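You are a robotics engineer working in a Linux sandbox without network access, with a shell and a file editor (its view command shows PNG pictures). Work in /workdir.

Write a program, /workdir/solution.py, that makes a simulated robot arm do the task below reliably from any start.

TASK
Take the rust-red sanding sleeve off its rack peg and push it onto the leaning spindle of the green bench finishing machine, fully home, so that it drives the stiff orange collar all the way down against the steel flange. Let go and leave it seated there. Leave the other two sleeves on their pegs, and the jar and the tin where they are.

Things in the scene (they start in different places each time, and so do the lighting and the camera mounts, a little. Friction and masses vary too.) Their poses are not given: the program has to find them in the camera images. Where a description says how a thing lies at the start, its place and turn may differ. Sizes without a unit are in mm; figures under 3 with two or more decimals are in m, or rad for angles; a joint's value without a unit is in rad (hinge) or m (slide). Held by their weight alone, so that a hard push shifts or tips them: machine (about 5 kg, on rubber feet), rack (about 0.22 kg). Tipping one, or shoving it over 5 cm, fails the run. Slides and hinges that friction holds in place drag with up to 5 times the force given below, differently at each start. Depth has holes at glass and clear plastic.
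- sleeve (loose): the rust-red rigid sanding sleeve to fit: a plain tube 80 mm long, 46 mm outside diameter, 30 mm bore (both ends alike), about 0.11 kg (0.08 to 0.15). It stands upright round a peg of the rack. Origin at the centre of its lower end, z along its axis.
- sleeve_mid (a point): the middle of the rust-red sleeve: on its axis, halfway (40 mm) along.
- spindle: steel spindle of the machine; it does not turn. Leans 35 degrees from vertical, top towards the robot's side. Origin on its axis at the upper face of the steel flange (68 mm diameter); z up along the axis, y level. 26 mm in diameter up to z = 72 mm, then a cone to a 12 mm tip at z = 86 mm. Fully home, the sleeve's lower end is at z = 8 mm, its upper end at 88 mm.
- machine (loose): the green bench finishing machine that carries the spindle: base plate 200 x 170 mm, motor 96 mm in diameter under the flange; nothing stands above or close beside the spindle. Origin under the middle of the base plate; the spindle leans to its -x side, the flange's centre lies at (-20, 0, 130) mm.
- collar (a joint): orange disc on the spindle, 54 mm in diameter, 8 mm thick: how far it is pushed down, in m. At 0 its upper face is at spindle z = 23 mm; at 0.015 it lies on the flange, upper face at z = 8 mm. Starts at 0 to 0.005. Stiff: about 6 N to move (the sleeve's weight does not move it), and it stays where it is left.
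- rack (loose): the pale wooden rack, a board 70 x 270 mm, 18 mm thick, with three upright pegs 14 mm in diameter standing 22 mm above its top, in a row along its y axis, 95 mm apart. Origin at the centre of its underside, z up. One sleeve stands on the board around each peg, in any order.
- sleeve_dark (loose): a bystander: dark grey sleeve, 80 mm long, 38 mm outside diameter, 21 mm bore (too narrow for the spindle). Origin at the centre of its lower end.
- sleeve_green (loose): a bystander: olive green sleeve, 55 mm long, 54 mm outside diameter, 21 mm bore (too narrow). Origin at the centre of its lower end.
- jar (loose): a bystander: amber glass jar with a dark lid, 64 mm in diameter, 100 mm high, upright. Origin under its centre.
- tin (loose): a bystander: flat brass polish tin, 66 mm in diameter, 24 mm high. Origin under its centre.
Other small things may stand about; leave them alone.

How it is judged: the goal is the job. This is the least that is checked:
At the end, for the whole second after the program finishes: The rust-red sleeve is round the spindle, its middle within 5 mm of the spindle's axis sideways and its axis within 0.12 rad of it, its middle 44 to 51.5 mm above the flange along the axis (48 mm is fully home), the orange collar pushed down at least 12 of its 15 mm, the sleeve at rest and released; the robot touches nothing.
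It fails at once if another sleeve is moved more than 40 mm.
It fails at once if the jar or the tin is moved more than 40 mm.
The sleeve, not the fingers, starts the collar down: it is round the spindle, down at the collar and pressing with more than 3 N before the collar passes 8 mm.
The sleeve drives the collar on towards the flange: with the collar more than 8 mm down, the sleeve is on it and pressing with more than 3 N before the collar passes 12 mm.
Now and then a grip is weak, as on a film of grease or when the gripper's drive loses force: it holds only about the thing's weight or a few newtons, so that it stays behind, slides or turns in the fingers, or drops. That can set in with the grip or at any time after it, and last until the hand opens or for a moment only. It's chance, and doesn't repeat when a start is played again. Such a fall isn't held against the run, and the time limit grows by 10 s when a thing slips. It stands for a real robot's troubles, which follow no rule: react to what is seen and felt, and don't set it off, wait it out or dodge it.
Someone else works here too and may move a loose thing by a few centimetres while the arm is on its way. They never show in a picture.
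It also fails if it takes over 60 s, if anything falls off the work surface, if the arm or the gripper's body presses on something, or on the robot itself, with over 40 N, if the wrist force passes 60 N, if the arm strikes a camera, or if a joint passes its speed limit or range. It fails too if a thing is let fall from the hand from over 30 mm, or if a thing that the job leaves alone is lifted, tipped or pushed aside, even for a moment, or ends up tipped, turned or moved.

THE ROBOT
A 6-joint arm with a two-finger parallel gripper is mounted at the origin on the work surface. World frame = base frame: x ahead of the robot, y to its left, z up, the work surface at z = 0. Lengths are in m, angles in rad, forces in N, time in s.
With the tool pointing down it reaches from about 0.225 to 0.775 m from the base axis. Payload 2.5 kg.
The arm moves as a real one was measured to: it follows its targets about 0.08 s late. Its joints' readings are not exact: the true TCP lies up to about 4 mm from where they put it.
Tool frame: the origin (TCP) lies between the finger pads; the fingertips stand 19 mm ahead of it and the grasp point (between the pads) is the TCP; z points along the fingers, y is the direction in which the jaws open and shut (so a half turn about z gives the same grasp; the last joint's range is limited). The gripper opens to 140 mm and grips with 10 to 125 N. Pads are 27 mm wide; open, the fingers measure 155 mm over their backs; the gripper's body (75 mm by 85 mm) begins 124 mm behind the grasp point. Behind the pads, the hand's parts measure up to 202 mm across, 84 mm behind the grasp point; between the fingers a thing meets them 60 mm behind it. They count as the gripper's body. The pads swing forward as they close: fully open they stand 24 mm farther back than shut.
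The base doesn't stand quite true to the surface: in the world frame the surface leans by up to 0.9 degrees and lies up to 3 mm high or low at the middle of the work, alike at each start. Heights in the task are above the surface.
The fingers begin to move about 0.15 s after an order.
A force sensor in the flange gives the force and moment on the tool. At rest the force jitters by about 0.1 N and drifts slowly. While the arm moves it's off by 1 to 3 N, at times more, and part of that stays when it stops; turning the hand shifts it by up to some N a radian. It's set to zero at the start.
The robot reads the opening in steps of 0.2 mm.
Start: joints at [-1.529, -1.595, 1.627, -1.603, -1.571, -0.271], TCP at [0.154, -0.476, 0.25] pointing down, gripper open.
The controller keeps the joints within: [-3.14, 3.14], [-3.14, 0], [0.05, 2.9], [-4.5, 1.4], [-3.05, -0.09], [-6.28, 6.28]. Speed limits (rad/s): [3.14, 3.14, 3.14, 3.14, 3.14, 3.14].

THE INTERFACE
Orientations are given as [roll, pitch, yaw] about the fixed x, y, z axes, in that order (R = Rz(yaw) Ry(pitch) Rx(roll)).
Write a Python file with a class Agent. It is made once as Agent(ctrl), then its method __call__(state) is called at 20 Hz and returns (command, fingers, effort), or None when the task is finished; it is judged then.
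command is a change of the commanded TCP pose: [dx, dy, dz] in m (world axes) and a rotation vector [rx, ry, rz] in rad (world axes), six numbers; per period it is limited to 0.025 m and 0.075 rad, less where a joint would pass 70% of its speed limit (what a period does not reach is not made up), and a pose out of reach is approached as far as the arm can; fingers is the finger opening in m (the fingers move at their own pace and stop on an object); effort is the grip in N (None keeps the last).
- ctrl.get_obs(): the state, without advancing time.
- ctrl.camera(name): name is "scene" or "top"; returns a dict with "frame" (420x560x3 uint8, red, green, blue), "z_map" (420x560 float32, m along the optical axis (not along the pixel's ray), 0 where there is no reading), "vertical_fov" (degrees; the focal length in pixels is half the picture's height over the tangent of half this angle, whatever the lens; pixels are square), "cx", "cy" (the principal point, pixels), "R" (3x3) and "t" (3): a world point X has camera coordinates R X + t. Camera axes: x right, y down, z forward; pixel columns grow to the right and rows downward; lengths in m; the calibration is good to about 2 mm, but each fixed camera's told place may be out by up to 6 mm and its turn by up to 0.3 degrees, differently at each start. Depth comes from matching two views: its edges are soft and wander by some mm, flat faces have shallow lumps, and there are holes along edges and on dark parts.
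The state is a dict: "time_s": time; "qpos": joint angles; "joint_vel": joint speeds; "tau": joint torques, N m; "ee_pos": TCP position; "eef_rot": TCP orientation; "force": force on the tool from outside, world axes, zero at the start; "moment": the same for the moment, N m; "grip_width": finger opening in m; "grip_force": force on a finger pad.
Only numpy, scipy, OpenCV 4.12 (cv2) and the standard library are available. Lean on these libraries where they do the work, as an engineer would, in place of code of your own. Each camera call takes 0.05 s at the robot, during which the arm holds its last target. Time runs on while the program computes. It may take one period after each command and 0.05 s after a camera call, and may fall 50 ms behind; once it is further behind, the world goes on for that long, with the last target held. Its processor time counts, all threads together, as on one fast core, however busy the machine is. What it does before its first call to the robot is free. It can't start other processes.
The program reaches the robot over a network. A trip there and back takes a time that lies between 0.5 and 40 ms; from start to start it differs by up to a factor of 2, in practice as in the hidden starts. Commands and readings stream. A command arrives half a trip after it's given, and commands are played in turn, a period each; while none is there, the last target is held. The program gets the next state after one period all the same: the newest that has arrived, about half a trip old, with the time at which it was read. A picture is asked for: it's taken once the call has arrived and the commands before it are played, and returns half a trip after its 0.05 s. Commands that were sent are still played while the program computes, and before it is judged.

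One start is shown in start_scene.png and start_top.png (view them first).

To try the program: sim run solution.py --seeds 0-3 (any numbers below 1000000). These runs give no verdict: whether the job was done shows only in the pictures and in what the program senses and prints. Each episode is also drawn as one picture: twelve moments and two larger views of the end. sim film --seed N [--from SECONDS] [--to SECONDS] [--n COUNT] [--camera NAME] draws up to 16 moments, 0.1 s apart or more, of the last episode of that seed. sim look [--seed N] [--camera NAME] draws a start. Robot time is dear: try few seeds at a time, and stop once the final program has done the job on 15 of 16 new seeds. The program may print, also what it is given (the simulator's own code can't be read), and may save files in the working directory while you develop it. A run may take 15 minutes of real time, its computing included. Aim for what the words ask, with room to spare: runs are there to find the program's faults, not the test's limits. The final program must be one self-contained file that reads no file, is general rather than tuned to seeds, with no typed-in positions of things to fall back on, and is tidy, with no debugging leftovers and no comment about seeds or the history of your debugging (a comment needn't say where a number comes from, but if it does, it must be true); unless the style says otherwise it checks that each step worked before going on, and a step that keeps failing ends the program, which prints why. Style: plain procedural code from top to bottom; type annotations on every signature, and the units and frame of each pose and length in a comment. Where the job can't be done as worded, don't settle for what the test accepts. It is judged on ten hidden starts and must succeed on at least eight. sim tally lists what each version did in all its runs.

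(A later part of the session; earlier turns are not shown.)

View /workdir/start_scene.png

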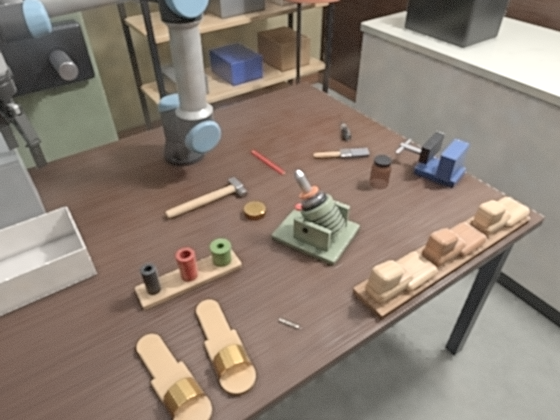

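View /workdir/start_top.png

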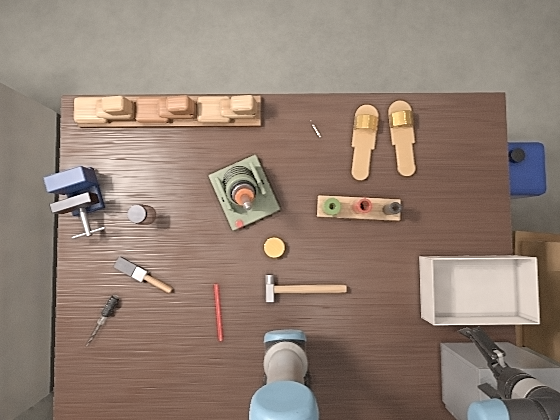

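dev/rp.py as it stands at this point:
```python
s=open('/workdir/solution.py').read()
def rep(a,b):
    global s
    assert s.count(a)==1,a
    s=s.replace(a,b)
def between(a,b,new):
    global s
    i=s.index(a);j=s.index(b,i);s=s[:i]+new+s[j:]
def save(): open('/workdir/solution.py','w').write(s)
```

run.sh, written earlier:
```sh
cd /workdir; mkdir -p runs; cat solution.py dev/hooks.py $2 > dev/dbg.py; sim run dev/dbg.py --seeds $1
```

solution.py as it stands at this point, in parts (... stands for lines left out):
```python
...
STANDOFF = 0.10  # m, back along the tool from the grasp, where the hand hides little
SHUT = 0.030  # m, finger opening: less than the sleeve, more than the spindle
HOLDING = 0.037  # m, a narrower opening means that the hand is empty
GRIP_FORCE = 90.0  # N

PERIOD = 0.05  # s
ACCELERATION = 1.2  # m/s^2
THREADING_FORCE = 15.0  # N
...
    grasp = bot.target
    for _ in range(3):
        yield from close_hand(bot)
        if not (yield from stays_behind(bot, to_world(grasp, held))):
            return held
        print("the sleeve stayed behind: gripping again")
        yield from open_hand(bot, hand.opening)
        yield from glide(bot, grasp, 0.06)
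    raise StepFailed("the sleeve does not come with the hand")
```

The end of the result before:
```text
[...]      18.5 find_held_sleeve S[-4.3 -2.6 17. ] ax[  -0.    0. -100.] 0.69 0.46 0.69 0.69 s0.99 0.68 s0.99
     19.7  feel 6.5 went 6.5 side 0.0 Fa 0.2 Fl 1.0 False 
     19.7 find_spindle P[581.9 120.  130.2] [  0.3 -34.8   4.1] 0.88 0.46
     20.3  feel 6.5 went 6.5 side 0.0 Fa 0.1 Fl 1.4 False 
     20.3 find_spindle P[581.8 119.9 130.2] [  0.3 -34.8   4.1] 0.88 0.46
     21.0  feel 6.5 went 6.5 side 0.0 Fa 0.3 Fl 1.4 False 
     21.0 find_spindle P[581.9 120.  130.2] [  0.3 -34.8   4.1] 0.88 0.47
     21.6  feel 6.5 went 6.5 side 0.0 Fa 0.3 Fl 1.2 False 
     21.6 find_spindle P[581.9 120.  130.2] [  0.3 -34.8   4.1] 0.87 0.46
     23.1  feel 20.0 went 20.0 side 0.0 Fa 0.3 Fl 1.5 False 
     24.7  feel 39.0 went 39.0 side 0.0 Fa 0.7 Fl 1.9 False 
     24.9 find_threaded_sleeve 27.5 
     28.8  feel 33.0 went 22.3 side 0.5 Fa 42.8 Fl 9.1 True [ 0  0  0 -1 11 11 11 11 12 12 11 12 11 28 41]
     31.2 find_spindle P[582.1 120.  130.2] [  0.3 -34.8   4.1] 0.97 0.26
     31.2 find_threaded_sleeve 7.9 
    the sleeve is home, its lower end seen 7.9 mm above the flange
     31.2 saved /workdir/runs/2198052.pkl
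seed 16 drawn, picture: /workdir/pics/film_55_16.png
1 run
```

```bash
cd /workdir/dev; cat > ed9.py <<'E'
from rp import *
import rp
rep('''        if not (yield from stays_behind(bot, to_world(grasp, held))):
            return held
        print("the sleeve stayed behind: gripping again")
''','''        behind = yield from stays_behind(bot, to_world(grasp, held))
        if not behind and bot.state["grip_force"] > WEAK_GRIP:
            return held
        print("the grip is weak: setting the sleeve down and gripping again")
        yield from feel_along(bot, -Z, bot.target.pos[2] - grasp.pos[2], 0.015, 8.0)
''')
rep("GRIP_FORCE = 90.0  # N\n","GRIP_FORCE = 90.0  # N\nWEAK_GRIP = 15.0  # N on a pad\n")
save()
E
python3 ed9.py; cat > inj_near.py <<'E'

def do_job(bot):
    yield from glide(bot,shifted(bot.target,.06*Z));bot.opening=OPEN
    for x,yaw in ((.47,0),(.445,0),(.445,.3),(.445,-.3)):
        yield from travel(bot,Pose(np.array([.5,-.3,.28]),Rotation.from_euler('xyz',[180,0,-100],True)))
        sp=Pose(np.array([x,-.0,.13]),Rotation.from_euler('z',yaw)*SPINDLE_LEAN);i=len(_LOG);t=bot.state['time_s']
        yield from travel(bot,viewing_pose(sp,choose_side(bot,sp,Sleeve(.014*Z,-Z))))
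        print(x,yaw,bot.state['time_s']-t,bot.state['qpos'].round(2).tolist(),max(np.linalg.norm(l[0]['force']) for l in _LOG[i:]),min(l[0]['ee_pos'][2] for l in _LOG[i:]))
E
bash run.sh 7-7 dev/inj_near.py; cat ../solution.py | head -420
```

```bash
cd /workdir; tail -n +421 solution.py; awk 'length>110{print FILENAME": "FNR": "length}' solution.py
```

```text
seed 7: ran (17.87 s)
  peaks (forces smoothed over 0.04 s; joint_speed as a share of its limit): {'wrist_N': 1.49, 'joint_speed': 0.44}
  printed:
    0.47 0 2.0999999999999996 [-0.86, -2.55, 2.28, -1.73, -1.12, 2.39] 7.064721280413304 0.2798606984595245
    0.445 0 2.0999999999999988 [-1.07, -2.67, 2.25, -1.47, -1.04, 2.16] 5.945496531310816 0.279859640086303
    0.445 0.3 1.799999999999999 [-1.28, -2.5, 2.16, -1.23, -0.96, 1.56] 5.681972388834071 0.2798310641555215
    0.445 -0.3 2.1500000000000004 [-0.32, -2.49, 2.31, -2.0, -1.56, -0.02] 5.203288738855541 0.27984030670421023
     16.5 saved /workdir/runs/2198441.pkl
seed 7 drawn, picture: /workdir/pics/film_56_7.png
1 run
"""Fit the rust-red sanding sleeve onto the leaning spindle and push it home.

Things are found roughly by colour and depth, then exactly by fitting their known outlines to the
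colour edges. The held sleeve is measured against the spindle in the same pictures, so that the
errors of the cameras and the arm cancel. The last stretch is steered by force.

Unless a comment says otherwise: lengths in m, angles in rad, forces in N, times in s, and points,
directions and rotations in the world frame.
"""
from collections.abc import Callable, Generator, Iterator, Sequence
from dataclasses import dataclass, field
from itertools import product
from typing import Any, NamedTuple

import cv2
import numpy as np
from scipy import ndimage
from scipy.optimize import least_squares
from scipy.spatial import cKDTree
from scipy.spatial.transform import Rotation

Array = np.ndarray
Command = tuple[Array, float, float]  # pose change (m, rad, world), opening (m), grip (N)
Steps = Generator[Command, None, Any]

X, Y, Z = np.eye(3)

# The sleeve and the rack (m).
SLEEVE_RADIUS = 0.023
SLEEVE_LENGTH = 0.080
PLAY = 0.002  # by which the sleeve sags off the axis of the leaning spindle
RACK_TOP = 0.018  # above the surface

# The machine (m, machine frame).
PLATE = np.array([[x, y, 0.020] for x, y in product((-0.100, 0.100), (-0.085, 0.085))])
FLANGE = np.array([-0.020, 0.0, 0.130])
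COLLAR_RADIUS = 0.027
COLLAR_THICKNESS = 0.008
SPINDLE_LEAN = Rotation.from_euler("y", -35, degrees=True)

# Heights along the spindle, above the flange (m).
TIP = 0.086
CONE_BASE = 0.072
COLLAR_TOP = 0.023  # the highest it can be
HOME = 0.008  # the sleeve's lower end when seated
ENTRY = 0.114  # the sleeve's lower end, still clear of the tip however the machine is shifted
VIEWING = 0.185  # the TCP, where both cameras see the machine and what is in the hand

# The robot (m, tool frame unless said otherwise).
FINGERTIP = 0.019
PAD_HALF_WIDTH = 0.0135
TIP_CORNERS = np.array([[-PAD_HALF_WIDTH, 0.0, FINGERTIP], [PAD_HALF_WIDTH, 0.0, FINGERTIP]])
WRIST = np.array([0.0, 0.0, -0.324])  # where the last two joint axes cross
WRIST_ASIDE = 0.133  # from the plane of the arm to WRIST
WRIST_LINK = 0.100  # from the fourth joint's axis to WRIST
CAP_RIMS = ((0.036, -0.376), (0.0375, -0.360))  # radius and z of the wrist's tapered blue cap
CAP_INSET = 0.005  # with the tool pointing down, the cap lies this far off its axis, towards the base
SHOULDER = np.array([0.0, 0.0, 0.1625])  # world frame
WORK_MIDDLE = np.array([0.5, 0.0, 0.0])  # world frame: on the surface, in the middle of the reach
TRAVEL_HEIGHT = 0.28  # world frame: TCP height at which a held sleeve clears everything

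# The grip.
GRIP_OFFSET = 0.014  # m, TCP above the sleeve's middle, along the sleeve
OPEN = 0.080  # m, finger opening
NARROW = 0.062  # m, finger opening where room is short
STANDOFF = 0.10  # m, back along the tool from the grasp, where the hand hides little
SHUT = 0.030  # m, finger opening: less than the sleeve, more than the spindle
HOLDING = 0.037  # m, a narrower opening means that the hand is empty
GRIP_FORCE = 90.0  # N
WEAK_GRIP = 15.0  # N on a pad

PERIOD = 0.05  # s
ACCELERATION = 1.2  # m/s^2
THREADING_FORCE = 15.0  # N
SEATING_FORCE = 40.0  # N: more than the stiffest collar takes, well under the wrist's limit
TRIES = 5

FAR = 10.0  # m, the depth given to pixels that have no reading

# Weights of red, green and blue that make each thing stand out from what is around it.
RED = np.array([1.0, -2.0, 1.0], np.float32)
GREEN = np.array([-0.85, 1.0, 0.0], np.float32)
ORANGE = np.array([1.0, 0.0, -1.0], np.float32)
BLUE = np.array([-1.0, 0.0, 1.0], np.float32)


class StepFailed(Exception):
    """A step did not work, and the job can be taken up again with an empty hand."""


class GiveUp(Exception):
    """The job cannot go on."""


class Pose(NamedTuple):
    pos: Array  # m, world
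    rot: Rotation  # own frame to world


class Hand(NamedTuple):
    tool: Pose
    opening: float  # m


class Sleeve(NamedTuple):
    mid: Array  # m, world (tool frame where it is called `held`)
    axis: Array  # unit vector in the same frame, towards the upper or gripped end


class View(NamedTuple):
    rgb: Array
    depth: Array  # m along the optical axis, FAR where there is no reading
    points: Array  # m, world, one per pixel, nan where there is no reading
    camera: Pose
    focal: float  # pixels
    centre: Array  # pixels


class Edges(NamedTuple):
    pixels: Array  # where each edge was found (column, row)
    normals: Array  # the outline's outward direction there, in the picture
    blend: Array  # the matching point of the outline, as weights of the solid's corners
    sought: int  # at how many places an edge was sought


class Drift(NamedTuple):
    """An error of the scene camera that grows from nothing at `start` to `error` at `end`."""
    start: Array  # m, world
    end: Array  # m, world
    error: Array  # m, world


@dataclass
class Robot:
    ctrl: Any
    state: dict
    target: Pose  # the commanded TCP pose
    opening: float  # m, commanded
    carrying: bool = False
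    free_force: Array = field(default_factory=lambda: np.zeros(3))  # N, world: the reading with no contact
    lean: Rotation = field(default_factory=Rotation.identity)  # work surface to world
    fixes: dict[str, Pose] = field(default_factory=dict)  # per camera: told world to true world
    scene_drift: Drift | None = None
    jaw_error: Array = field(default_factory=lambda: np.zeros(3))  # m, world: jaws' seen middle less TCP


# ---------------------------------------------------------------- geometry

def unit(vector: Array) -> Array:
    return vector / np.linalg.norm(vector)


def angle_between(a: Array, b: Array) -> float:
    """The angle (rad) between two unit vectors."""
    return float(np.arccos(np.clip(a @ b, -1.0, 1.0)))


def transform(pose: Pose, points: Any) -> Array:
    """Points (m) given in the frame `pose`, in the world frame."""
    return pose.pos + pose.rot.apply(points)


def level_across(axis: Array) -> Array:
    """A level unit vector at right angles to `axis`."""
    across = np.cross(Z, axis)
    return unit(across) if np.linalg.norm(across) > 1e-6 else Y


def frame(y: Array, z: Array) -> Rotation:
    """The orientation that has the given z axis, and its y axis as near to `y` as can be."""
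    return Rotation.align_vectors([z, y], [Z, Y], weights=[np.inf, 1.0])[0]


def circle(mid: Array, axis: Array, radius: float) -> Array:
    """Points round a circle (m, in the frame of `mid` and `axis`)."""
    across = level_across(axis)
    turn = np.linspace(0.0, 2 * np.pi, 32, endpoint=False)[:, None]
    return mid + radius * (np.cos(turn) * across + np.sin(turn) * np.cross(axis, across))


def cylinder(mid: Array, axis: Array, radius: float, length: float) -> Array:
    """Points round both rims of a cylinder (m, in the frame of `mid` and `axis`)."""
    return np.vstack([circle(mid + end * length / 2 * axis, axis, radius) for end in (1, -1)])


def shifted(pose: Pose, shift: Array) -> Pose:
    """`pose` moved by `shift` (m, world)."""
    return Pose(pose.pos + shift, pose.rot)


def swung(pose: Pose, swing: float) -> Pose:
    """`pose` turned by `swing` (rad) about the robot's base axis."""
    turn = Rotation.from_euler("z", swing)
    return Pose(turn.apply(pose.pos), turn * pose.rot)


def split_move(start: Pose, goal: Pose) -> tuple[float, Array, Array]:
    """A move as a swing about the base (rad), and the shift (m) and turn (rad) that are left."""
    swing = float(np.arctan2(goal.pos[1], goal.pos[0]) - np.arctan2(start.pos[1], start.pos[0]))
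    rest = swung(goal, -swing)
    return swing, rest.pos - start.pos, (rest.rot * start.rot.inv()).as_rotvec()


def turn_cost(bot: Robot, goal: Pose) -> float:
    """How far (rad) the hand must turn to reach `goal`; much more if that winds up the last joint."""
    swing, _, turn = split_move(bot.target, goal)
    last_joint = bot.state["qpos"][5] + turn @ bot.target.rot.apply(Z)
    return float(np.linalg.norm(turn + swing * Z) + 20 * (abs(last_joint) > 5.5))


def height(bot: Robot, points: Array) -> Array:
    """Height (m) above the work surface of world points."""
    return (points - WORK_MIDDLE) @ bot.lean.apply(Z)


def at_height(bot: Robot, point: Array, above: float) -> Array:
    """The world point (m) over or under `point` that lies `above` m over the work surface."""
    return point + (above - height(bot, point)) * Z


def along_spindle(spindle: Pose, point: Array) -> float:
    """Height (m) of a world point above the flange, along the spindle."""
    return float((point - spindle.pos) @ spindle.rot.apply(Z))


def tool_pose(bot: Robot) -> Pose:
    return Pose(np.array(bot.state["ee_pos"]), Rotation.from_euler("xyz", bot.state["eef_rot"]))


def hand_now(bot: Robot) -> Hand:
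    return Hand(tool_pose(bot), bot.state["grip_width"])


def to_tool(tool: Pose, sleeve: Sleeve) -> Sleeve:
    """A sleeve's pose, from the world frame to the tool frame."""
    return Sleeve(*tool.rot.inv().apply([sleeve.mid - tool.pos, sleeve.axis]))


def to_world(tool: Pose, held: Sleeve) -> Sleeve:
    """A sleeve's pose, from the tool frame to the world frame."""
    return Sleeve(tool.pos + tool.rot.apply(held.mid), tool.rot.apply(held.axis))


def reachable(tool: Pose) -> bool:
    """Whether the arm is neither stretched out nor folded up at this TCP pose."""
    wrist = transform(tool, WRIST) - SHOULDER  # m, world axes
    radius = np.linalg.norm(wrist[:2])
    if min(radius, np.linalg.norm(tool.pos[:2])) < 0.19:
        return False
    swing = np.arctan2(wrist[1], wrist[0]) - np.arcsin(WRIST_ASIDE / radius)
    aside = np.array([-np.sin(swing), np.cos(swing), 0.0])
    forearm_end = wrist - WRIST_ASIDE * aside - WRIST_LINK * unit(np.cross(tool.rot.apply(Z), aside))
    return bool(0.21 < np.linalg.norm(forearm_end) < 0.81)


# ---------------------------------------------------------------- pictures

def make_view(shot: dict, fix: Pose | None) -> View:
    """A camera's picture, with its told pose corrected by `fix`."""
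    rot = Rotation.from_matrix(shot["R"]).inv()
    camera = Pose(-rot.apply(shot["t"]), rot)
    if fix is not None:
        camera = Pose(fix.pos + fix.rot.apply(camera.pos), fix.rot * camera.rot)
    depth = np.where(shot["z_map"] > 0, shot["z_map"], np.nan)
    rows, cols = np.indices(depth.shape)
    focal = depth.shape[0] / 2 / np.tan(np.radians(shot["vertical_fov"]) / 2)
    rays = np.dstack([(cols - shot["cx"]) / focal, (rows - shot["cy"]) / focal, np.ones(depth.shape)])
    points = camera.pos + (rays * depth[..., None]) @ camera.rot.as_matrix().T
    return View(shot["frame"].astype(np.float32), np.nan_to_num(depth, nan=FAR), points,
                camera, focal, np.array([shot["cx"], shot["cy"]]))


def look(bot: Robot) -> list[View]:
    """The top view and the scene view, in that order, made to agree near the hand."""
    shots = {name: bot.ctrl.camera(name) for name in ("top", "scene")}
    fixes = dict(bot.fixes)
    if bot.scene_drift is not None:
        start, end, error = bot.scene_drift
        span = (end - start)[:2]
        share = np.clip((bot.target.pos - start)[:2] @ span / (span @ span), 0.0, 1.0)
        fixes["scene"] = shifted(fixes["scene"], -share * error)
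    return [make_view(shot, fixes.get(name)) for name, shot in shots.items()]


def project(view: View, points: Array) -> Array:
    """Column, row (pixels) and depth (m) of world points."""
    local = (points - view.camera.pos) @ view.camera.rot.as_matrix()
    return np.c_[local[:, :2] / local[:, 2:] * view.focal + view.centre, local[:, 2]]


def silhouette(view: View, corners: Array) -> Array:
    """The pixels inside the convex hull of projected corners."""
    mask = np.zeros(view.depth.shape, np.uint8)
    cv2.fillConvexPoly(mask, cv2.convexHull(corners[:, :2].round().astype(np.int32)), 1)
    return mask > 0


def nearest_depth(view: View, hand: Hand | None = None, ignore: Array | None = None) -> Array:
    """Per pixel, the depth (m) of the nearest thing close by.

    It is 0 behind the nearer finger of `hand`, which the depth map misses, and over the convex
    solid `ignore` (corners: m, world).
    """
    nearest = cv2.erode(view.depth, np.ones((5, 5), np.uint8))
    if hand is not None:
        tool, opening = hand
        sideways = tool.rot.inv().apply(view.camera.pos - tool.pos)[1]
        if abs(sideways) > opening / 2:
            half = PAD_HALF_WIDTH + 0.004
            faces = np.sign(sideways) * (opening / 2 + np.array([-0.002, 0.014]))
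            pad = list(product((-half, half), faces, (-0.06, FINGERTIP + 0.004)))  # m, tool frame
            nearest[silhouette(view, project(view, transform(tool, pad)))] = 0.0
    if ignore is not None:
        nearest[silhouette(view, project(view, ignore))] = 0.0
    return nearest


def find_edges(view: View, image: Array, nearest: Array, solid: Array, reach: float,
               contrast: float) -> Edges:
    """Edges of `image` within `reach` pixels of the outline of a convex solid (corners: m, world).

    Parts of the outline that are hidden behind something nearer are left out.
    """
    corners = project(view, solid)
    order = cv2.convexHull(corners[:, :2].astype(np.float32), returnPoints=False)[:, 0]
    loop = np.r_[order, order[0]]
    sides = np.diff(corners[loop, :2], axis=0)
    lengths = np.linalg.norm(sides, axis=1)
    starts = np.r_[0.0, np.cumsum(lengths)]
    stations = np.arange(0.0, starts[-1], 1.0)
    side = np.searchsorted(starts, stations, side="right") - 1
    share = ((stations - starts[side]) / lengths[side])[:, None]
    blend = (1 - share) * np.eye(len(solid))[loop[side]] + share * np.eye(len(solid))[loop[side + 1]]
    outline = blend @ corners
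    normals = np.c_[sides[side, 1], -sides[side, 0]] / lengths[side, None]

    offsets = np.arange(-reach - 1, reach + 1.1, 0.25)
    probes = (outline[:, None, :2] + normals[:, None] * offsets[:, None]).astype(np.float32)
    profiles = cv2.remap(image, probes[..., 0], probes[..., 1], cv2.INTER_CUBIC)
    fall = -4 * ndimage.gaussian_filter1d(profiles, 3, axis=1, order=1, mode="nearest")[:, 4:-4]
    peak = fall.argmax(axis=1)
    pixels = outline[:, :2] + normals * offsets[4:-4][peak, None]
    in_front = ndimage.map_coordinates(nearest, pixels[:, ::-1].T, order=0)
    good = ((fall.max(axis=1) > contrast) & (peak > 0) & (peak < fall.shape[1] - 1)
            & (in_front > outline[:, 2] - 0.07))
    return Edges(pixels[good], normals[good], blend[good], len(stations))


def fit_outline(views: Sequence[View], nearest: Sequence[Array], colour: Array, contrast: float,
                solid: Callable[[Array], Array], spread: Sequence[float]) -> tuple[Array, float]:
    """Adjust the parameters of a convex solid, from zero, until its outline lies on colour edges.

    `solid` gives the corners (m, world); `spread` is how far each parameter is likely to be out.
    Returns the parameters and the share of the outline that lies on an edge.
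    """
    images = [view.rgb @ colour for view in views]
    params = np.zeros(len(spread))

    def misfit(trial: Array) -> Array:
        corners = solid(trial)
        gaps = [((edges.pixels - edges.blend @ project(view, corners)[:, :2]) * edges.normals).sum(axis=1)
                for view, edges in zip(views, found)]  # pixels
        return np.concatenate([*gaps, 0.5 * trial / spread])

    for reach in (8.0, 5.0, 3.0, 2.0):
        found = [find_edges(view, image, near, solid(params), reach, contrast)
                 for view, image, near in zip(views, images, nearest)]
        fit = least_squares(misfit, params, loss="soft_l1" if reach > 4 else "cauchy",
                            f_scale=0.8, x_scale=spread, max_nfev=8, ftol=1e-3)
        params = fit.x
    on_edge = np.count_nonzero(np.abs(fit.fun[:-len(spread)]) < 1.2)
    return params, on_edge / sum(edges.sought for edges in found)


# ---------------------------------------------------------------- finding things

def find_spindle(bot: Robot, top: View) -> Pose | None:
    """The spindle's frame, from the machine's base plate in the top view; None if it is hidden."""
    red, green, blue = np.moveaxis(top.rgb, -1, 0)
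    above = height(bot, top.points)
    paint = (red < 1.04 * green) & (blue < 0.93 * green) & (above > 0.008) & (above < 0.16)
    blobs, count = ndimage.label(ndimage.binary_closing(paint))
    if count == 0:
        return None
    body = paint & (blobs == 1 + np.bincount(blobs.ravel())[1:].argmax())
    (x, y), size, turn = cv2.minAreaRect((1000 * top.points[body][:, :2]).astype(np.float32))  # mm
    centre = at_height(bot, np.array([x, y, 0.0]) / 1000, 0.0)
    nearest = [nearest_depth(top)]

    def machine(change: Array, yaw: float) -> Pose:
        return Pose(centre + bot.lean.apply([change[0], change[1], 0.0]),
                    bot.lean * Rotation.from_euler("z", yaw + change[2]))

    def fit_plate(yaw: float) -> tuple[float, Pose]:
        change, support = fit_outline([top], nearest, GREEN, 2.0,
                                      lambda trial: transform(machine(trial, yaw), PLATE), (0.02, 0.02, 0.2))
        return support, machine(change, yaw)

    support, pose = max((fit_plate(np.radians(turn + extra)) for extra in (0, 90)),
                        key=lambda result: result[0])
    if support < 0.55:
        return None
    rot = pose.rot
    if rot.apply(X) @ pose.pos < 0:  # the spindle leans towards the robot's side
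        rot = rot * Rotation.from_euler("z", np.pi)
    return Pose(pose.pos + rot.apply(FLANGE), rot * SPINDLE_LEAN)


def rust_red(view: View) -> Array:
    """The pixels that have the sleeve's colour."""
    red, green, blue = np.moveaxis(view.rgb + 8, -1, 0)
    return (red > 1.25 * green) & (red * blue > 1.17 * green * green)


def find_red_lump(bot: Robot, views: Sequence[View], near: Array, within: float) -> Array | None:
    """The rough middle (m, world) of the largest raised rust-red thing `within` m of `near`."""
    clouds = []
    for view in views:
        points = view.points[ndimage.binary_opening(rust_red(view), np.ones((2, 2)))]
        points = points[(height(bot, points) > 0.02) & (np.linalg.norm(points - near, axis=1) < within)]
```

```text
        rays = points - view.camera.pos
        clouds.append(points + 0.6 * SLEEVE_RADIUS * rays / np.linalg.norm(rays, axis=1)[:, None])
    cloud = np.vstack(clouds)
    if len(cloud) == 0:
        return None
    tree = cKDTree(cloud)
    densest = cloud[tree.query_ball_point(cloud, 0.035, return_length=True).argmax()]
    lump = cloud[tree.query_ball_point(densest, 0.06)]
    return lump.mean(axis=0) if len(lump) >= 30 else None


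def red_share(views: Sequence[View], nearest: Sequence[Array], solid: Array) -> float:
    """The share of rust-red among the pixels in which a convex solid (m, world) would be seen."""
    inside = []
    for view, near in zip(views, nearest):
        corners = project(view, solid)
        pixels = ndimage.binary_erosion(silhouette(view, corners)) & (near > corners[:, 2].min() - 0.03)
        inside.append(rust_red(view)[pixels & (near < FAR)])
    return float(np.concatenate(inside).sum() / max(sum(map(len, inside)), 50))


def fit_sleeve(views: Sequence[View], guesses: Sequence[Sleeve], shifts: Sequence[Array],
               turns: Sequence[Array], hand: Hand | None = None,
               ignore: Array | None = None) -> Sleeve | None:
    """The best fit of the sleeve's outline, or None if there is no good one.

    Each guess may move along the world directions `shifts` and turn about the world axes `turns`.
    Edges behind the fingers of `hand` or over the solid `ignore` (m, world) are not used.
    """
    nearest = [nearest_depth(view, hand, ignore) for view in views]
    shift_axes, turn_axes = np.reshape(shifts, (-1, 3)), np.reshape(turns, (-1, 3))
    spread = [0.02] * len(shifts) + [0.2] * len(turns)

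    def fit(guess: Sleeve) -> tuple[float, Sleeve]:
        # Blur draws the colour edges in by about 1 mm.
        shape = cylinder(np.zeros(3), guess.axis, SLEEVE_RADIUS - 0.001, SLEEVE_LENGTH - 0.002)

        def placed(change: Array) -> Pose:
            return Pose(guess.mid + change[:len(shifts)] @ shift_axes,
                        Rotation.from_rotvec(change[len(shifts):] @ turn_axes))

        change, support = fit_outline(views, nearest, RED, 5.0,
                                      lambda trial: transform(placed(trial), shape), spread)
        pose = placed(change)
        return support, Sleeve(pose.pos, pose.rot.apply(guess.axis))

    support, sleeve = max(map(fit, guesses), key=lambda result: result[0])
    share = red_share(views, nearest, cylinder(*sleeve, SLEEVE_RADIUS, SLEEVE_LENGTH))
    return sleeve if support > 0.12 and share > 0.5 else None


def find_loose_sleeve(bot: Robot, views: Sequence[View]) -> Sleeve | None:
    """The sleeve wherever it stands, lies or leans, with the arm out of the way."""
    lump = find_red_lump(bot, views, np.zeros(3), 0.9)
    if lump is None:
        return None
    axes = [Z] + [np.array([np.cos(a), np.sin(a), 0.0]) for a in np.radians([0, 45, 90, 135])]
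    sleeve = fit_sleeve(views, [Sleeve(lump, axis) for axis in axes], (X, Y, Z), (X, Y, Z))
    if sleeve is None:
        return None
    up = bot.lean.apply(Z)
    rise = sleeve.axis @ up
    if abs(rise) > np.cos(0.15):
        return Sleeve(sleeve.mid, up)
    if abs(rise) < 0.15 and height(bot, sleeve.mid) < SLEEVE_RADIUS + 0.006:
        lying = Sleeve(at_height(bot, sleeve.mid, SLEEVE_RADIUS), unit(sleeve.axis - rise * up))
        return fit_sleeve(views[:1], [lying], (X, Y), (Z,)) or lying
    return Sleeve(sleeve.mid, np.sign(rise) * sleeve.axis)


def find_held_sleeve(bot: Robot, views: Sequence[View], held: Sleeve, slack: float) -> Sleeve | None:
    """The sleeve in the hand (tool frame), which may have slid or turned away from `held`.

    A turn of less than `slack` (rad) is taken for an error of measurement.
    """
    hand = hand_now(bot)
    jaws = hand.tool.rot.apply(Y)
    expected = to_world(hand.tool, held)
    guesses = [expected]
    lump = find_red_lump(bot, views, hand.tool.pos, 0.1)
    if lump is not None:
        guesses += [Sleeve(lump, Rotation.from_rotvec(turn * jaws).apply(expected.axis))
                    for turn in (-0.7, 0.0, 0.7)]
    sleeve = fit_sleeve(views, guesses, (X, Y, Z), (jaws,), hand)
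    if sleeve is not None and angle_between(sleeve.axis, expected.axis) < slack:
        sleeve = fit_sleeve(views, [Sleeve(sleeve.mid, expected.axis)], (X, Y, Z), (), hand)
    if sleeve is None or np.linalg.norm(sleeve.mid - hand.tool.pos) > 0.07:
        return None
    return to_tool(hand.tool, sleeve)


def find_threaded_sleeve(bot: Robot, views: Sequence[View], spindle: Pose) -> float | None:
    """Height (m) above the flange of the sleeve's lower end; None if it is not on the spindle."""
    axis = spindle.rot.apply(Z)
    guesses = [Sleeve(transform(spindle, [-PLAY, 0.0, end + SLEEVE_LENGTH / 2]), axis)
               for end in (HOME, COLLAR_TOP, 2 * COLLAR_TOP)]
    collar = cylinder(spindle.pos + HOME * axis, axis, COLLAR_RADIUS + 0.004, 0.03)  # alike in colour
    sleeve = fit_sleeve(views, guesses, (axis,), (), hand_now(bot), collar)
    return None if sleeve is None else along_spindle(spindle, sleeve.mid) - SLEEVE_LENGTH / 2


# ---------------------------------------------------------------- calibration

def fit_surface(view: View) -> tuple[Array, Array]:
    """The work surface as one camera sees it: its point (m) at WORK_MIDDLE, and its normal."""
    points = view.points[::3, ::3].reshape(-1, 3) - WORK_MIDDLE
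    points = points[(np.abs(points) < [0.3, 0.5, 0.03]).all(axis=1)]
    terms = np.c_[points[:, :2], np.ones(len(points))]
    plane = least_squares(lambda p: terms @ p - points[:, 2], [0.0, 0.0, np.median(points[:, 2])],
                          jac=lambda p: terms, loss="arctan", f_scale=0.006).x
    return WORK_MIDDLE + plane[2] * Z, unit(np.array([-plane[0], -plane[1], 1.0]))


def scene_error_at_collar(views: Sequence[View], spindle: Pose) -> Array:
    """By how much (m, world) the scene camera sees the collar away from where the top one does."""
    top, scene = views
    axis = spindle.rot.apply(Z)
    mid = spindle.pos + (COLLAR_TOP - 0.0025 - COLLAR_THICKNESS / 2) * axis  # half way in its range
    collar = cylinder(mid, axis, COLLAR_RADIUS - 0.001, COLLAR_THICKNESS)
    rise, _ = fit_outline([top], [nearest_depth(top)], ORANGE, 5.0,
                          lambda trial: collar + trial * axis, (0.003,))
    collar += np.clip(rise, -0.0025, 0.0025) * axis
    error, support = fit_outline([scene], [nearest_depth(scene)], ORANGE, 4.0,
                                 lambda trial: collar + np.r_[trial, 0.0], (0.01, 0.01))
    if support < 0.6:
        print("the collar is not clear in the scene view: going by the rack alone")
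        return np.zeros(3)
    return np.r_[error, 0.0]


def register_cameras(bot: Robot) -> None:
    """Make the two cameras agree on the work surface, the sleeve on its rack, and the collar."""
    surfaces = [fit_surface(view) for view in look(bot)]
    up = unit(sum(normal for _, normal in surfaces))
    bot.lean = Rotation.align_vectors([up], [Z])[0]
    for name, (point, normal) in zip(("top", "scene"), surfaces):
        turn = Rotation.align_vectors([up], [normal])[0]
        bot.fixes[name] = Pose(WORK_MIDDLE - turn.apply(point), turn)
    views = look(bot)
    rough = find_red_lump(bot, views, np.zeros(3), 0.9)
    if rough is None:
        raise GiveUp("the rust-red sleeve is not in sight")
    places = []
    for view in views:
        guesses = [Sleeve(at_height(bot, lump, RACK_TOP + SLEEVE_LENGTH / 2), up)
                   for lump in (rough, find_red_lump(bot, [view], rough, 0.07)) if lump is not None]
        sleeve = fit_sleeve([view], guesses, bot.lean.apply([X, Y]), ())
        if sleeve is None:
            raise GiveUp("the rust-red sleeve does not stand on the rack")
        places.append(sleeve.mid)
    bot.fixes["scene"] = shifted(bot.fixes["scene"], places[0] - places[1])
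    views = look(bot)
    spindle = find_spindle(bot, views[0])
    if spindle is None:
        raise GiveUp("the machine is not in sight")
    bot.scene_drift = Drift(places[0], transform(spindle, TIP * Z), scene_error_at_collar(views, spindle))


def register_hand(bot: Robot) -> Array:
    """Make the cameras agree with the arm on its wrist cap; returns their shift (m, world)."""
    top, _ = look(bot)
    tool = tool_pose(bot)
    outward = Rotation.from_euler("z", bot.state["qpos"][0]).apply(X)
    rims = np.vstack([circle(z * Z, Z, radius) for radius, z in CAP_RIMS])  # m, tool frame
    cap = transform(tool, rims) - CAP_INSET * outward
    change, support = fit_outline([top], [nearest_depth(top)], BLUE, 4.0,
                                  lambda trial: cap + np.r_[trial, 0.0], (0.02, 0.02))
    if support < 0.4:
        print("the wrist cap is not in sight: going by the top camera's told place")
        return np.zeros(3)
    shift = -np.r_[change, 0.0]
    bot.fixes = {name: shifted(fix, shift) for name, fix in bot.fixes.items()}
    return shift


# ---------------------------------------------------------------- motion

def command(bot: Robot, target: Pose) -> Steps:
    """One period towards `target`; notices when a carried sleeve has left the hand."""
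    change = np.r_[target.pos - bot.target.pos, (target.rot * bot.target.rot.inv()).as_rotvec()]
    bot.target = target
    yield change, bot.opening, GRIP_FORCE
    if bot.carrying and bot.state["grip_width"] < HOLDING:
        bot.carrying = False
        raise StepFailed("the sleeve slipped out of the hand")


def hold(bot: Robot, seconds: float) -> Steps:
    for _ in range(round(seconds / PERIOD)):
        yield from command(bot, bot.target)


def glide(bot: Robot, goal: Pose, speed: float = 0.45) -> Steps:
    """A smooth move at up to `speed` (m/s), curving round the base, that ends at rest at `goal`."""
    for _ in range(3):
        start = bot.target
        swing, shift, turn = split_move(start, goal)
        length = np.hypot(np.linalg.norm(shift), swing * np.linalg.norm((start.pos + shift / 2)[:2]))
        turning = max(np.linalg.norm(turn + swing * Z) / 1.3, np.linalg.norm(turn) / 1.8, abs(swing) / 1.3)
        seconds = np.pi / 2 * max(length / speed, turning, np.sqrt(2 * length / ACCELERATION))
        periods = int(seconds / PERIOD) + 1
        for share in (1 - np.cos(np.pi * np.arange(1, periods + 1) / periods)) / 2:
            between = Pose(start.pos + share * shift, Rotation.from_rotvec(share * turn) * start.rot)
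            yield from command(bot, swung(between, share * swing))
        yield from hold(bot, 0.25)
        tool = tool_pose(bot)
        if np.linalg.norm(tool.pos - goal.pos) < 0.002 and (tool.rot * goal.rot.inv()).magnitude() < 0.01:
            return
        yield from hold(bot, 0.2)
        bot.target = tool_pose(bot)  # what the controller did not reach is not made up
    raise GiveUp("the arm cannot reach the pose it needs")


def overhead(pose: Pose) -> Pose:
    """`pose` raised to the travel height."""
    return shifted(pose, (TRAVEL_HEIGHT - pose.pos[2]) * Z)


def travel(bot: Robot, goal: Pose) -> Steps:
    """Move to `goal` by way of the travel height."""
    if bot.target.pos[2] < TRAVEL_HEIGHT - 0.04:
        yield from glide(bot, overhead(bot.target), 0.3)
    if goal.pos[2] < TRAVEL_HEIGHT - 0.04:
        yield from glide(bot, overhead(goal))
    yield from glide(bot, goal)


def park(bot: Robot, parked: Pose) -> Steps:
    """Go to `parked`, with the jaws whichever way round is nearer."""
    flipped = Pose(parked.pos, parked.rot * Rotation.from_euler("z", np.pi))
    yield from travel(bot, min((parked, flipped), key=lambda pose: turn_cost(bot, pose)))


def zero_force(bot: Robot) -> Steps:
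    """Note what the force sensor reads at rest while nothing is touched."""
    readings = []
    for _ in range(3):
        yield from hold(bot, PERIOD)
        readings.append(bot.state["force"])
    bot.free_force = np.mean(readings, axis=0)


def feel_along(bot: Robot, direction: Array, distance: float, speed: float, limit: float) -> Steps:
    """Advance by `distance` (m) at up to `speed` (m/s), giving way to sideways forces.

    The hand slows as the force against it nears `limit` (N). Returns True if that stopped it short.
    """
    start = bot.target.pos
    stopped = 0
    while (left := distance - (bot.target.pos - start) @ direction) > 1e-5:
        force = bot.state["force"] - bot.free_force
        against = -force @ direction
        sideways = force + against * direction
        excess = max(np.linalg.norm(sideways) - 3.0, 0.0)
        give = sideways / (excess + 3.0) * min(1.2e-5 * excess, 0.0004)  # m in this period
        advance = speed * PERIOD * np.clip(1 - against / (1.15 * limit), -1.0, 1.0)
        stopped = stopped + 1 if against > limit or np.linalg.norm(force) > limit + 10 else 0
        if stopped >= 4:
            return True
        yield from command(bot, Pose(bot.target.pos + min(advance, left) * direction + give,
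                                     bot.target.rot))
    return False


def close_hand(bot: Robot) -> Steps:
    """Close gently on the sleeve and check that it is between the fingers."""
    for opening in (*np.linspace(NARROW, 2 * SLEEVE_RADIUS - 0.002, 8), SHUT):
        bot.opening = float(opening)
        yield from hold(bot, PERIOD)
    yield from hold(bot, 0.35)
    if not HOLDING < bot.state["grip_width"] < 2 * SLEEVE_RADIUS + 0.004:
        raise StepFailed("the fingers did not close on the sleeve")
    bot.carrying = True


def open_hand(bot: Robot, opening: float) -> Steps:
    """Open to `opening` (m) and check that the fingers got there."""
    bot.carrying = False
    bot.opening = opening
    for _ in range(30):
        yield from hold(bot, PERIOD)
        if bot.state["grip_width"] > opening - 0.005:
            return
    raise GiveUp("the hand does not open")


# ---------------------------------------------------------------- picking up

def clearance(hand: Hand, obstacles: Array) -> float:
    """The least distance (m) from world points to the hand and the space that it came through.

    It is negative where they overlap.
    """
    local = hand.tool.rot.inv().apply(obstacles - hand.tool.pos)
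    local[:, :2] = np.abs(local[:, :2])
    back = hand.opening / 2 + 0.008
    # From the pads to the wrist (m, tool frame): half size in x, half size in y, front face in z.
    boxes = ((PAD_HALF_WIDTH, back, FINGERTIP), (0.02, back + 0.015, -0.04), (0.02, back + 0.045, -0.065),
             (0.045, back + 0.045, -0.12), (0.10, 0.15, -0.27))
    gaps = local[:, None] - boxes
    distances = np.linalg.norm(np.maximum(gaps, 0.0), axis=2) + np.minimum(gaps.max(axis=2), 0.0)
    return float(distances.min(initial=1.0))


def obstacles_around(bot: Robot, top: View, sleeve: Sleeve) -> Array:
    """Points (m, world) of the things that stand near the sleeve."""
    points = top.points.reshape(-1, 3)
    points = points[(np.linalg.norm(points - sleeve.mid, axis=1) < 0.4) & (height(bot, points) > 0.012)]
    points = points[(np.linalg.norm(points[:, :2], axis=1) > 0.2) | (points[:, 2] < 0.08)]  # not the shoulder
< truncated lines 310-312 >
... SLEEVE_LENGTH / 2 + 0.012)
           & (np.linalg.norm(np.cross(offsets, sleeve.axis), axis=1) < SLEEVE_RADIUS + 0.012))
    return points[~own][::2]


def grasps_of(bot: Robot, sleeve: Sleeve) -> Iterator[tuple[float, Hand, Sleeve]]:
    """Ways to grip the sleeve: each with its cost, and the sleeve with its axis to the gripped end.

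    A standing sleeve is taken along its axis. A lying one is taken at a slant with level jaws, so
    that the hand need not lie flat either here or at the spindle.
    """
    if sleeve.axis[2] > np.cos(0.15):
        for roll in np.radians(np.arange(0, 360, 15)):
            rot = frame(np.array([np.cos(roll), np.sin(roll), 0.0]), -sleeve.axis)
            yield 0.0, Hand(Pose(sleeve.mid + GRIP_OFFSET * sleeve.axis, rot), OPEN), sleeve
        return
    for end, side, slant in product((1, -1), (1, -1), np.radians([0, 45, 60])):
        axis = end * sleeve.axis
        across = level_across(axis)
        rot = frame(side * across, Rotation.from_rotvec(-slant * across).apply(-axis))
        for offset, floor, opening in product((GRIP_OFFSET, 0.008), (0.007, 0.013), (OPEN, NARROW)):  # m
            tool = Pose(sleeve.mid + offset * axis, rot)
            tool = shifted(tool, max(floor - height(bot, transform(tool, TIP_CORNERS)).min(), 0.0) * Z)
            cost = slant + 0.3 * axis @ unit(sleeve.mid) + 50 * floor - 10 * offset - 10 * opening
            yield cost, Hand(tool, opening), Sleeve(sleeve.mid, axis)


def plan_grasp(bot: Robot, views: Sequence[View], sleeve: Sleeve) -> tuple[Hand, Sleeve]:
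    """The grasp that is within reach, has most room and leaves the sleeve best in sight."""
    top, scene = views
    obstacles = obstacles_around(bot, top, sleeve)
    to_camera = unit(scene.camera.pos - sleeve.mid)
    options = []
    for cost, hand, gripped in grasps_of(bot, sleeve):
        forward = hand.tool.rot.apply(Z)
        ready = shifted(hand.tool, -STANDOFF * forward)
        if angle_between(forward, -Z) > 0.87 or not all(map(reachable, (hand.tool, ready, overhead(ready)))):
            continue
        room = clearance(hand, obstacles)
        if room > -0.003:  # the depth map's edges are soft
            hiding = abs(hand.tool.rot.apply(Y) @ to_camera)
            options.append((cost - 100 * min(room, 0.03) + 0.15 * turn_cost(bot, ready) + hiding, hand, gripped))
    if not options:
        raise GiveUp("the sleeve lies where the hand cannot get at it")
    return min(options, key=lambda option: option[0])[1:]


def approach(bot: Robot, grasp: Pose, sleeve: Sleeve, first: bool) -> Steps:
    """Bring the open hand round the sleeve, following it if it is moved. Returns the held pose."""
    held = to_tool(grasp, sleeve)
    forward = grasp.rot.apply(Z)
    yield from travel(bot, shifted(grasp, -STANDOFF * forward))
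    if first:
        grasp = shifted(grasp, register_hand(bot))
    for close_by in (False, True, True, True):
        if close_by:
            yield from glide(bot, shifted(grasp, -0.06 * forward), 0.15)
        views = look(bot)
        expected = to_world(grasp, held)
        guesses = [expected]
        lump = find_red_lump(bot, views, expected.mid, 0.12)
        if lump is not None:
            guesses.append(Sleeve(np.r_[lump[:2], expected.mid[2]], expected.axis))
        seen = fit_sleeve(views, guesses, (X, Y), (), hand_now(bot))
        shift = np.zeros(3) if seen is None else seen.mid - expected.mid  # unseen: the arm hides it
        grasp = shifted(grasp, shift)
        if close_by and np.linalg.norm(shift) < 0.004:
            break
    else:
        raise StepFailed("the sleeve does not keep still")
    low = height(bot, grasp.pos) < 2 * SLEEVE_RADIUS
    careful = 0.030 if low else 0.010  # m: the stretch in which a finger could meet something
    yield from glide(bot, shifted(grasp, -careful * forward), 0.10)
    yield from zero_force(bot)
    if (yield from feel_along(bot, forward, careful, 0.015, 8.0)):
        yield from glide(bot, shifted(bot.target, -0.006 * forward))
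    yield from hold(bot, 0.15)
    return to_tool(bot.target, to_world(grasp, held))


def stays_behind(bot: Robot, sleeve: Sleeve) -> Steps:
    """Lift the closed hand a little. Returns True if the sleeve is seen not to rise with it."""
    lift = 0.014  # m: the sleeve is still round its peg
    low = fit_sleeve(look(bot), [sleeve], (X, Y), (), hand_now(bot))
    yield from glide(bot, shifted(bot.target, lift * Z), 0.06)
    if low is None:
        return False
    guesses = [Sleeve(low.mid + rise * Z, low.axis) for rise in (0.0, lift)]
    high = fit_sleeve(look(bot), guesses, (Z,), (), hand_now(bot))
    return high is not None and high.mid[2] - low.mid[2] < lift / 2


def pick_up(bot: Robot, views: Sequence[View], sleeve: Sleeve, first: bool) -> Steps:
    """Grip the sleeve and see that it rises with the hand. Returns its pose in the tool frame."""
    hand, sleeve = plan_grasp(bot, views, sleeve)
    bot.opening = hand.opening
    held = yield from approach(bot, hand.tool, sleeve, first)
    grasp = bot.target
    for _ in range(3):
        yield from close_hand(bot)
        behind = yield from stays_behind(bot, to_world(grasp, held))
        if not behind and bot.state["grip_force"] > WEAK_GRIP:
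            return held
        print("the grip is weak: setting the sleeve down and gripping again")
        yield from feel_along(bot, -Z, bot.target.pos[2] - grasp.pos[2], 0.015, 8.0)
        yield from open_hand(bot, hand.opening)
        yield from glide(bot, grasp, 0.06)
    raise StepFailed("the sleeve does not come with the hand")


# ---------------------------------------------------------------- fitting

def on_axis(spindle: Pose, held: Sleeve, side: int, end: float) -> Pose:
    """The TCP pose that puts the held sleeve on the spindle's axis, its lower end `end` m above
    the flange, with the jaws level and the tool's y axis along `side` times the spindle's."""
    axis = spindle.rot.apply(Z)
    rot = frame(side * spindle.rot.apply(Y), axis) * frame(Y, held.axis).inv()
    return Pose(spindle.pos + (end + SLEEVE_LENGTH / 2) * axis - rot.apply(held.mid), rot)


def viewing_pose(spindle: Pose, side: int) -> Pose:
    axis = spindle.rot.apply(Z)
    return Pose(spindle.pos + VIEWING * axis, frame(side * spindle.rot.apply(Y), -axis))


def choose_side(bot: Robot, spindle: Pose, held: Sleeve) -> int:
    """Which way round to hold the jaws: the shorter turn, unless that lays the tool too flat."""
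    def cost(side: int) -> float:
        tool = on_axis(spindle, held, side, TIP)
        tilt = angle_between(tool.rot.apply(Z), -Z)
        return turn_cost(bot, tool) + 10 * (tilt > 0.8)
    return min((1, -1), key=cost)


def line_up(bot: Robot, spindle: Pose, held: Sleeve, slack: float) -> Steps:
    """Bring the sleeve in line just over the tip, by sight. Returns the spindle and held poses.

    The hand makes up for a turn of the sleeve in the fingers if it is over `slack` (rad).
    """
    yield from travel(bot, viewing_pose(spindle, choose_side(bot, spindle, held)))
    for _ in range(5):
        views = look(bot)
        spindle = find_spindle(bot, views[0]) or spindle
        seen = find_held_sleeve(bot, views, held, slack)
        if seen is None:
            yield from hold(bot, 0.2)
            continue
        held = seen
        bot.jaw_error = bot.target.rot.apply(held.mid * Y)
        side = choose_side(bot, spindle, held)
        entry = on_axis(spindle, held, side, ENTRY)
        shift = np.linalg.norm(entry.pos - bot.target.pos)
        turn = (entry.rot * bot.target.rot.inv()).magnitude()
        hidden = angle_between(entry.rot.apply(Z), -Z) < 0.45  # the arm will be under the top camera
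        if turn > 0.15:
            yield from glide(bot, on_axis(spindle, held, side, ENTRY + 0.017))
        yield from glide(bot, entry, 0.12)
        if hidden or (shift < 0.006 and turn < 0.15):
            return spindle, held
    raise GiveUp("the held sleeve is not seen to stay in line with the spindle")


def back_off(bot: Robot, spindle: Pose, speed: float) -> Steps:
    """Move straight up the spindle's axis to the viewing height, at up to `speed` (m/s)."""
    back = max(VIEWING - along_spindle(spindle, bot.target.pos), 0.01)
    yield from glide(bot, shifted(bot.target, back * spindle.rot.apply(Z)), speed)


def feel_down_to(bot: Robot, spindle: Pose, held: Sleeve, end: float, speed: float, limit: float) -> Steps:
    """Feel down the spindle until the sleeve's lower end is `end` m above the flange, or the fingers
    are near the collar. `speed` in m/s. Returns True if a force of `limit` N stopped the hand first."""
    lower_end = along_spindle(spindle, to_world(bot.target, held).mid) - SLEEVE_LENGTH / 2
    fingertips = min(along_spindle(spindle, tip) for tip in transform(bot.target, TIP_CORNERS))
    distance = min(lower_end - end, fingertips - COLLAR_TOP - 0.005)
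    return (yield from feel_along(bot, -spindle.rot.apply(Z), distance, speed, limit))


def slide_on(bot: Robot, spindle: Pose, held: Sleeve) -> Steps:
    """Slide the lined-up sleeve down to just over the collar. Returns True if it is seen there."""
    yield from zero_force(bot)
    for end in np.linspace(ENTRY, TIP + 0.002, 5)[1:]:  # the machine may yet be moved: keep looking
        if (yield from feel_down_to(bot, spindle, held, end, 0.015, THREADING_FORCE)):
            return False
        now = find_spindle(bot, look(bot)[0]) or spindle
        if np.linalg.norm(now.pos - spindle.pos) > 0.003:
            return False
    if not (yield from feel_down_to(bot, spindle, held, CONE_BASE - 0.004, 0.015, THREADING_FORCE)):
        yield from feel_down_to(bot, spindle, held, COLLAR_TOP + 0.006, 0.025, THREADING_FORCE)
    yield from hold(bot, 0.2)
    end = find_threaded_sleeve(bot, look(bot), spindle)
    return end is not None and end < COLLAR_TOP + 0.022


def thread(bot: Robot, spindle: Pose, held: Sleeve) -> Steps:
    """Get the held sleeve round the spindle. Returns the spindle and held poses."""
    for slack in (0.13, 0.13, 0.04):
        spindle, held = yield from line_up(bot, spindle, held, slack)
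        if (yield from slide_on(bot, spindle, held)):
            return spindle, held
        print("the machine was moved or the sleeve did not go on: lining up again")
        yield from back_off(bot, spindle, 0.08)
    raise GiveUp("the sleeve does not go onto the spindle")


def push_home(bot: Robot, spindle: Pose, held: Sleeve) -> Steps:
    """Push the held sleeve down the spindle, ease off and let go. Returns True if it met a hard stop."""
    stopped = yield from feel_down_to(bot, spindle, held, HOME - 0.012, 0.008, SEATING_FORCE)
    yield from hold(bot, 0.1)
    axis = spindle.rot.apply(Z)
    yield from glide(bot, shifted(bot.target, ((tool_pose(bot).pos - bot.target.pos) @ axis) * axis))
    yield from open_hand(bot, OPEN)
    return stopped


def regrip(bot: Robot, spindle: Pose, end: float) -> Steps:
    """Grip the sleeve on the spindle, its lower end `end` m above the flange. Returns the held pose."""
    held = Sleeve(GRIP_OFFSET * Z, -Z)
    side = choose_side(bot, spindle, held)
    yield from travel(bot, viewing_pose(spindle, side))
    yield from glide(bot, shifted(on_axis(spindle, held, side, end), -bot.jaw_error), 0.12)
    yield from zero_force(bot)
    yield from close_hand(bot)
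    return held


def withdraw(bot: Robot, spindle: Pose) -> Steps:
    """Take the open hand back up the spindle's axis to the viewing pose."""
    yield from back_off(bot, spindle, 0.2)
    side = 1 if bot.target.rot.apply(Y) @ spindle.rot.apply(Y) > 0 else -1
    yield from glide(bot, viewing_pose(spindle, side))


# ---------------------------------------------------------------- the job

def survey(bot: Robot, parked: Pose) -> Steps:
    """Returns new views, the spindle, and the height (m) of the sleeve's lower end on it or None.

    Unless the sleeve is seen on the spindle, the views are taken with the arm parked.
    """
    while True:
        views = look(bot)
        spindle = find_spindle(bot, views[0])
        end = None if spindle is None else find_threaded_sleeve(bot, views, spindle)
        if end is not None or np.linalg.norm(bot.target.pos - parked.pos) < 0.01:
            break
        yield from park(bot, parked)
    if spindle is None:
        raise GiveUp("the machine is not in sight")
    return views, spindle, end


def is_home(end: float, stopped: bool, pushes: int) -> bool:
    """Whether the sleeve is home, from where its lower end is seen (m above the flange) and whether
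    the last push met a hard stop. Both must say so, or else a second push must bear one of them out."""
    if pushes < 2:
        return stopped and end < HOME + 0.0035
    return end < HOME + (0.006 if stopped else 0.002)


def do_job(bot: Robot) -> Steps:
    """Look, do what is left to do, and look again, until the sleeve is felt and seen to be home."""
    parked = shifted(bot.target, 0.06 * Z)  # here the arm hides nothing and the fingers are free to move
    yield from glide(bot, parked)
    register_cameras(bot)
    stopped, pushes = False, 0
    for attempt in range(TRIES + 1):
        views, spindle, end = yield from survey(bot, parked)
        if end is not None and is_home(end, stopped, pushes):
            print(f"the sleeve is home, its lower end seen {1000 * end:.1f} mm above the flange")
            return
        if attempt == TRIES:
            break
        try:
            if end is None:
                sleeve = find_loose_sleeve(bot, views)
                if sleeve is None:
                    raise StepFailed("the sleeve is not in sight")
                held = yield from pick_up(bot, views, sleeve, attempt == 0)
                spindle, held = yield from thread(bot, spindle, held)
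            else:
                print("the sleeve is on the spindle but not known to be home: pushing again")
                held = yield from regrip(bot, spindle, end)
            stopped = yield from push_home(bot, spindle, held)
            pushes += 1
            yield from withdraw(bot, spindle)
        except StepFailed as failure:
            print(failure)
            stopped = False
            yield from open_hand(bot, OPEN)
            yield from park(bot, parked)
    raise GiveUp(f"the sleeve is not home after {TRIES} tries")


class Agent:
    def __init__(self, ctrl: Any) -> None:
        state = ctrl.get_obs()
        start = Pose(np.array(state["ee_pos"]), Rotation.from_euler("xyz", state["eef_rot"]))
        self.bot = Robot(ctrl, state, start, state["grip_width"])
        self.steps = do_job(self.bot)

    def __call__(self, state: dict) -> Command | None:
        self.bot.state = state
        try:
            return next(self.steps, None)
        except GiveUp as reason:
            print(f"giving up: {reason}")
            return None
solution.py: 773: 113
```

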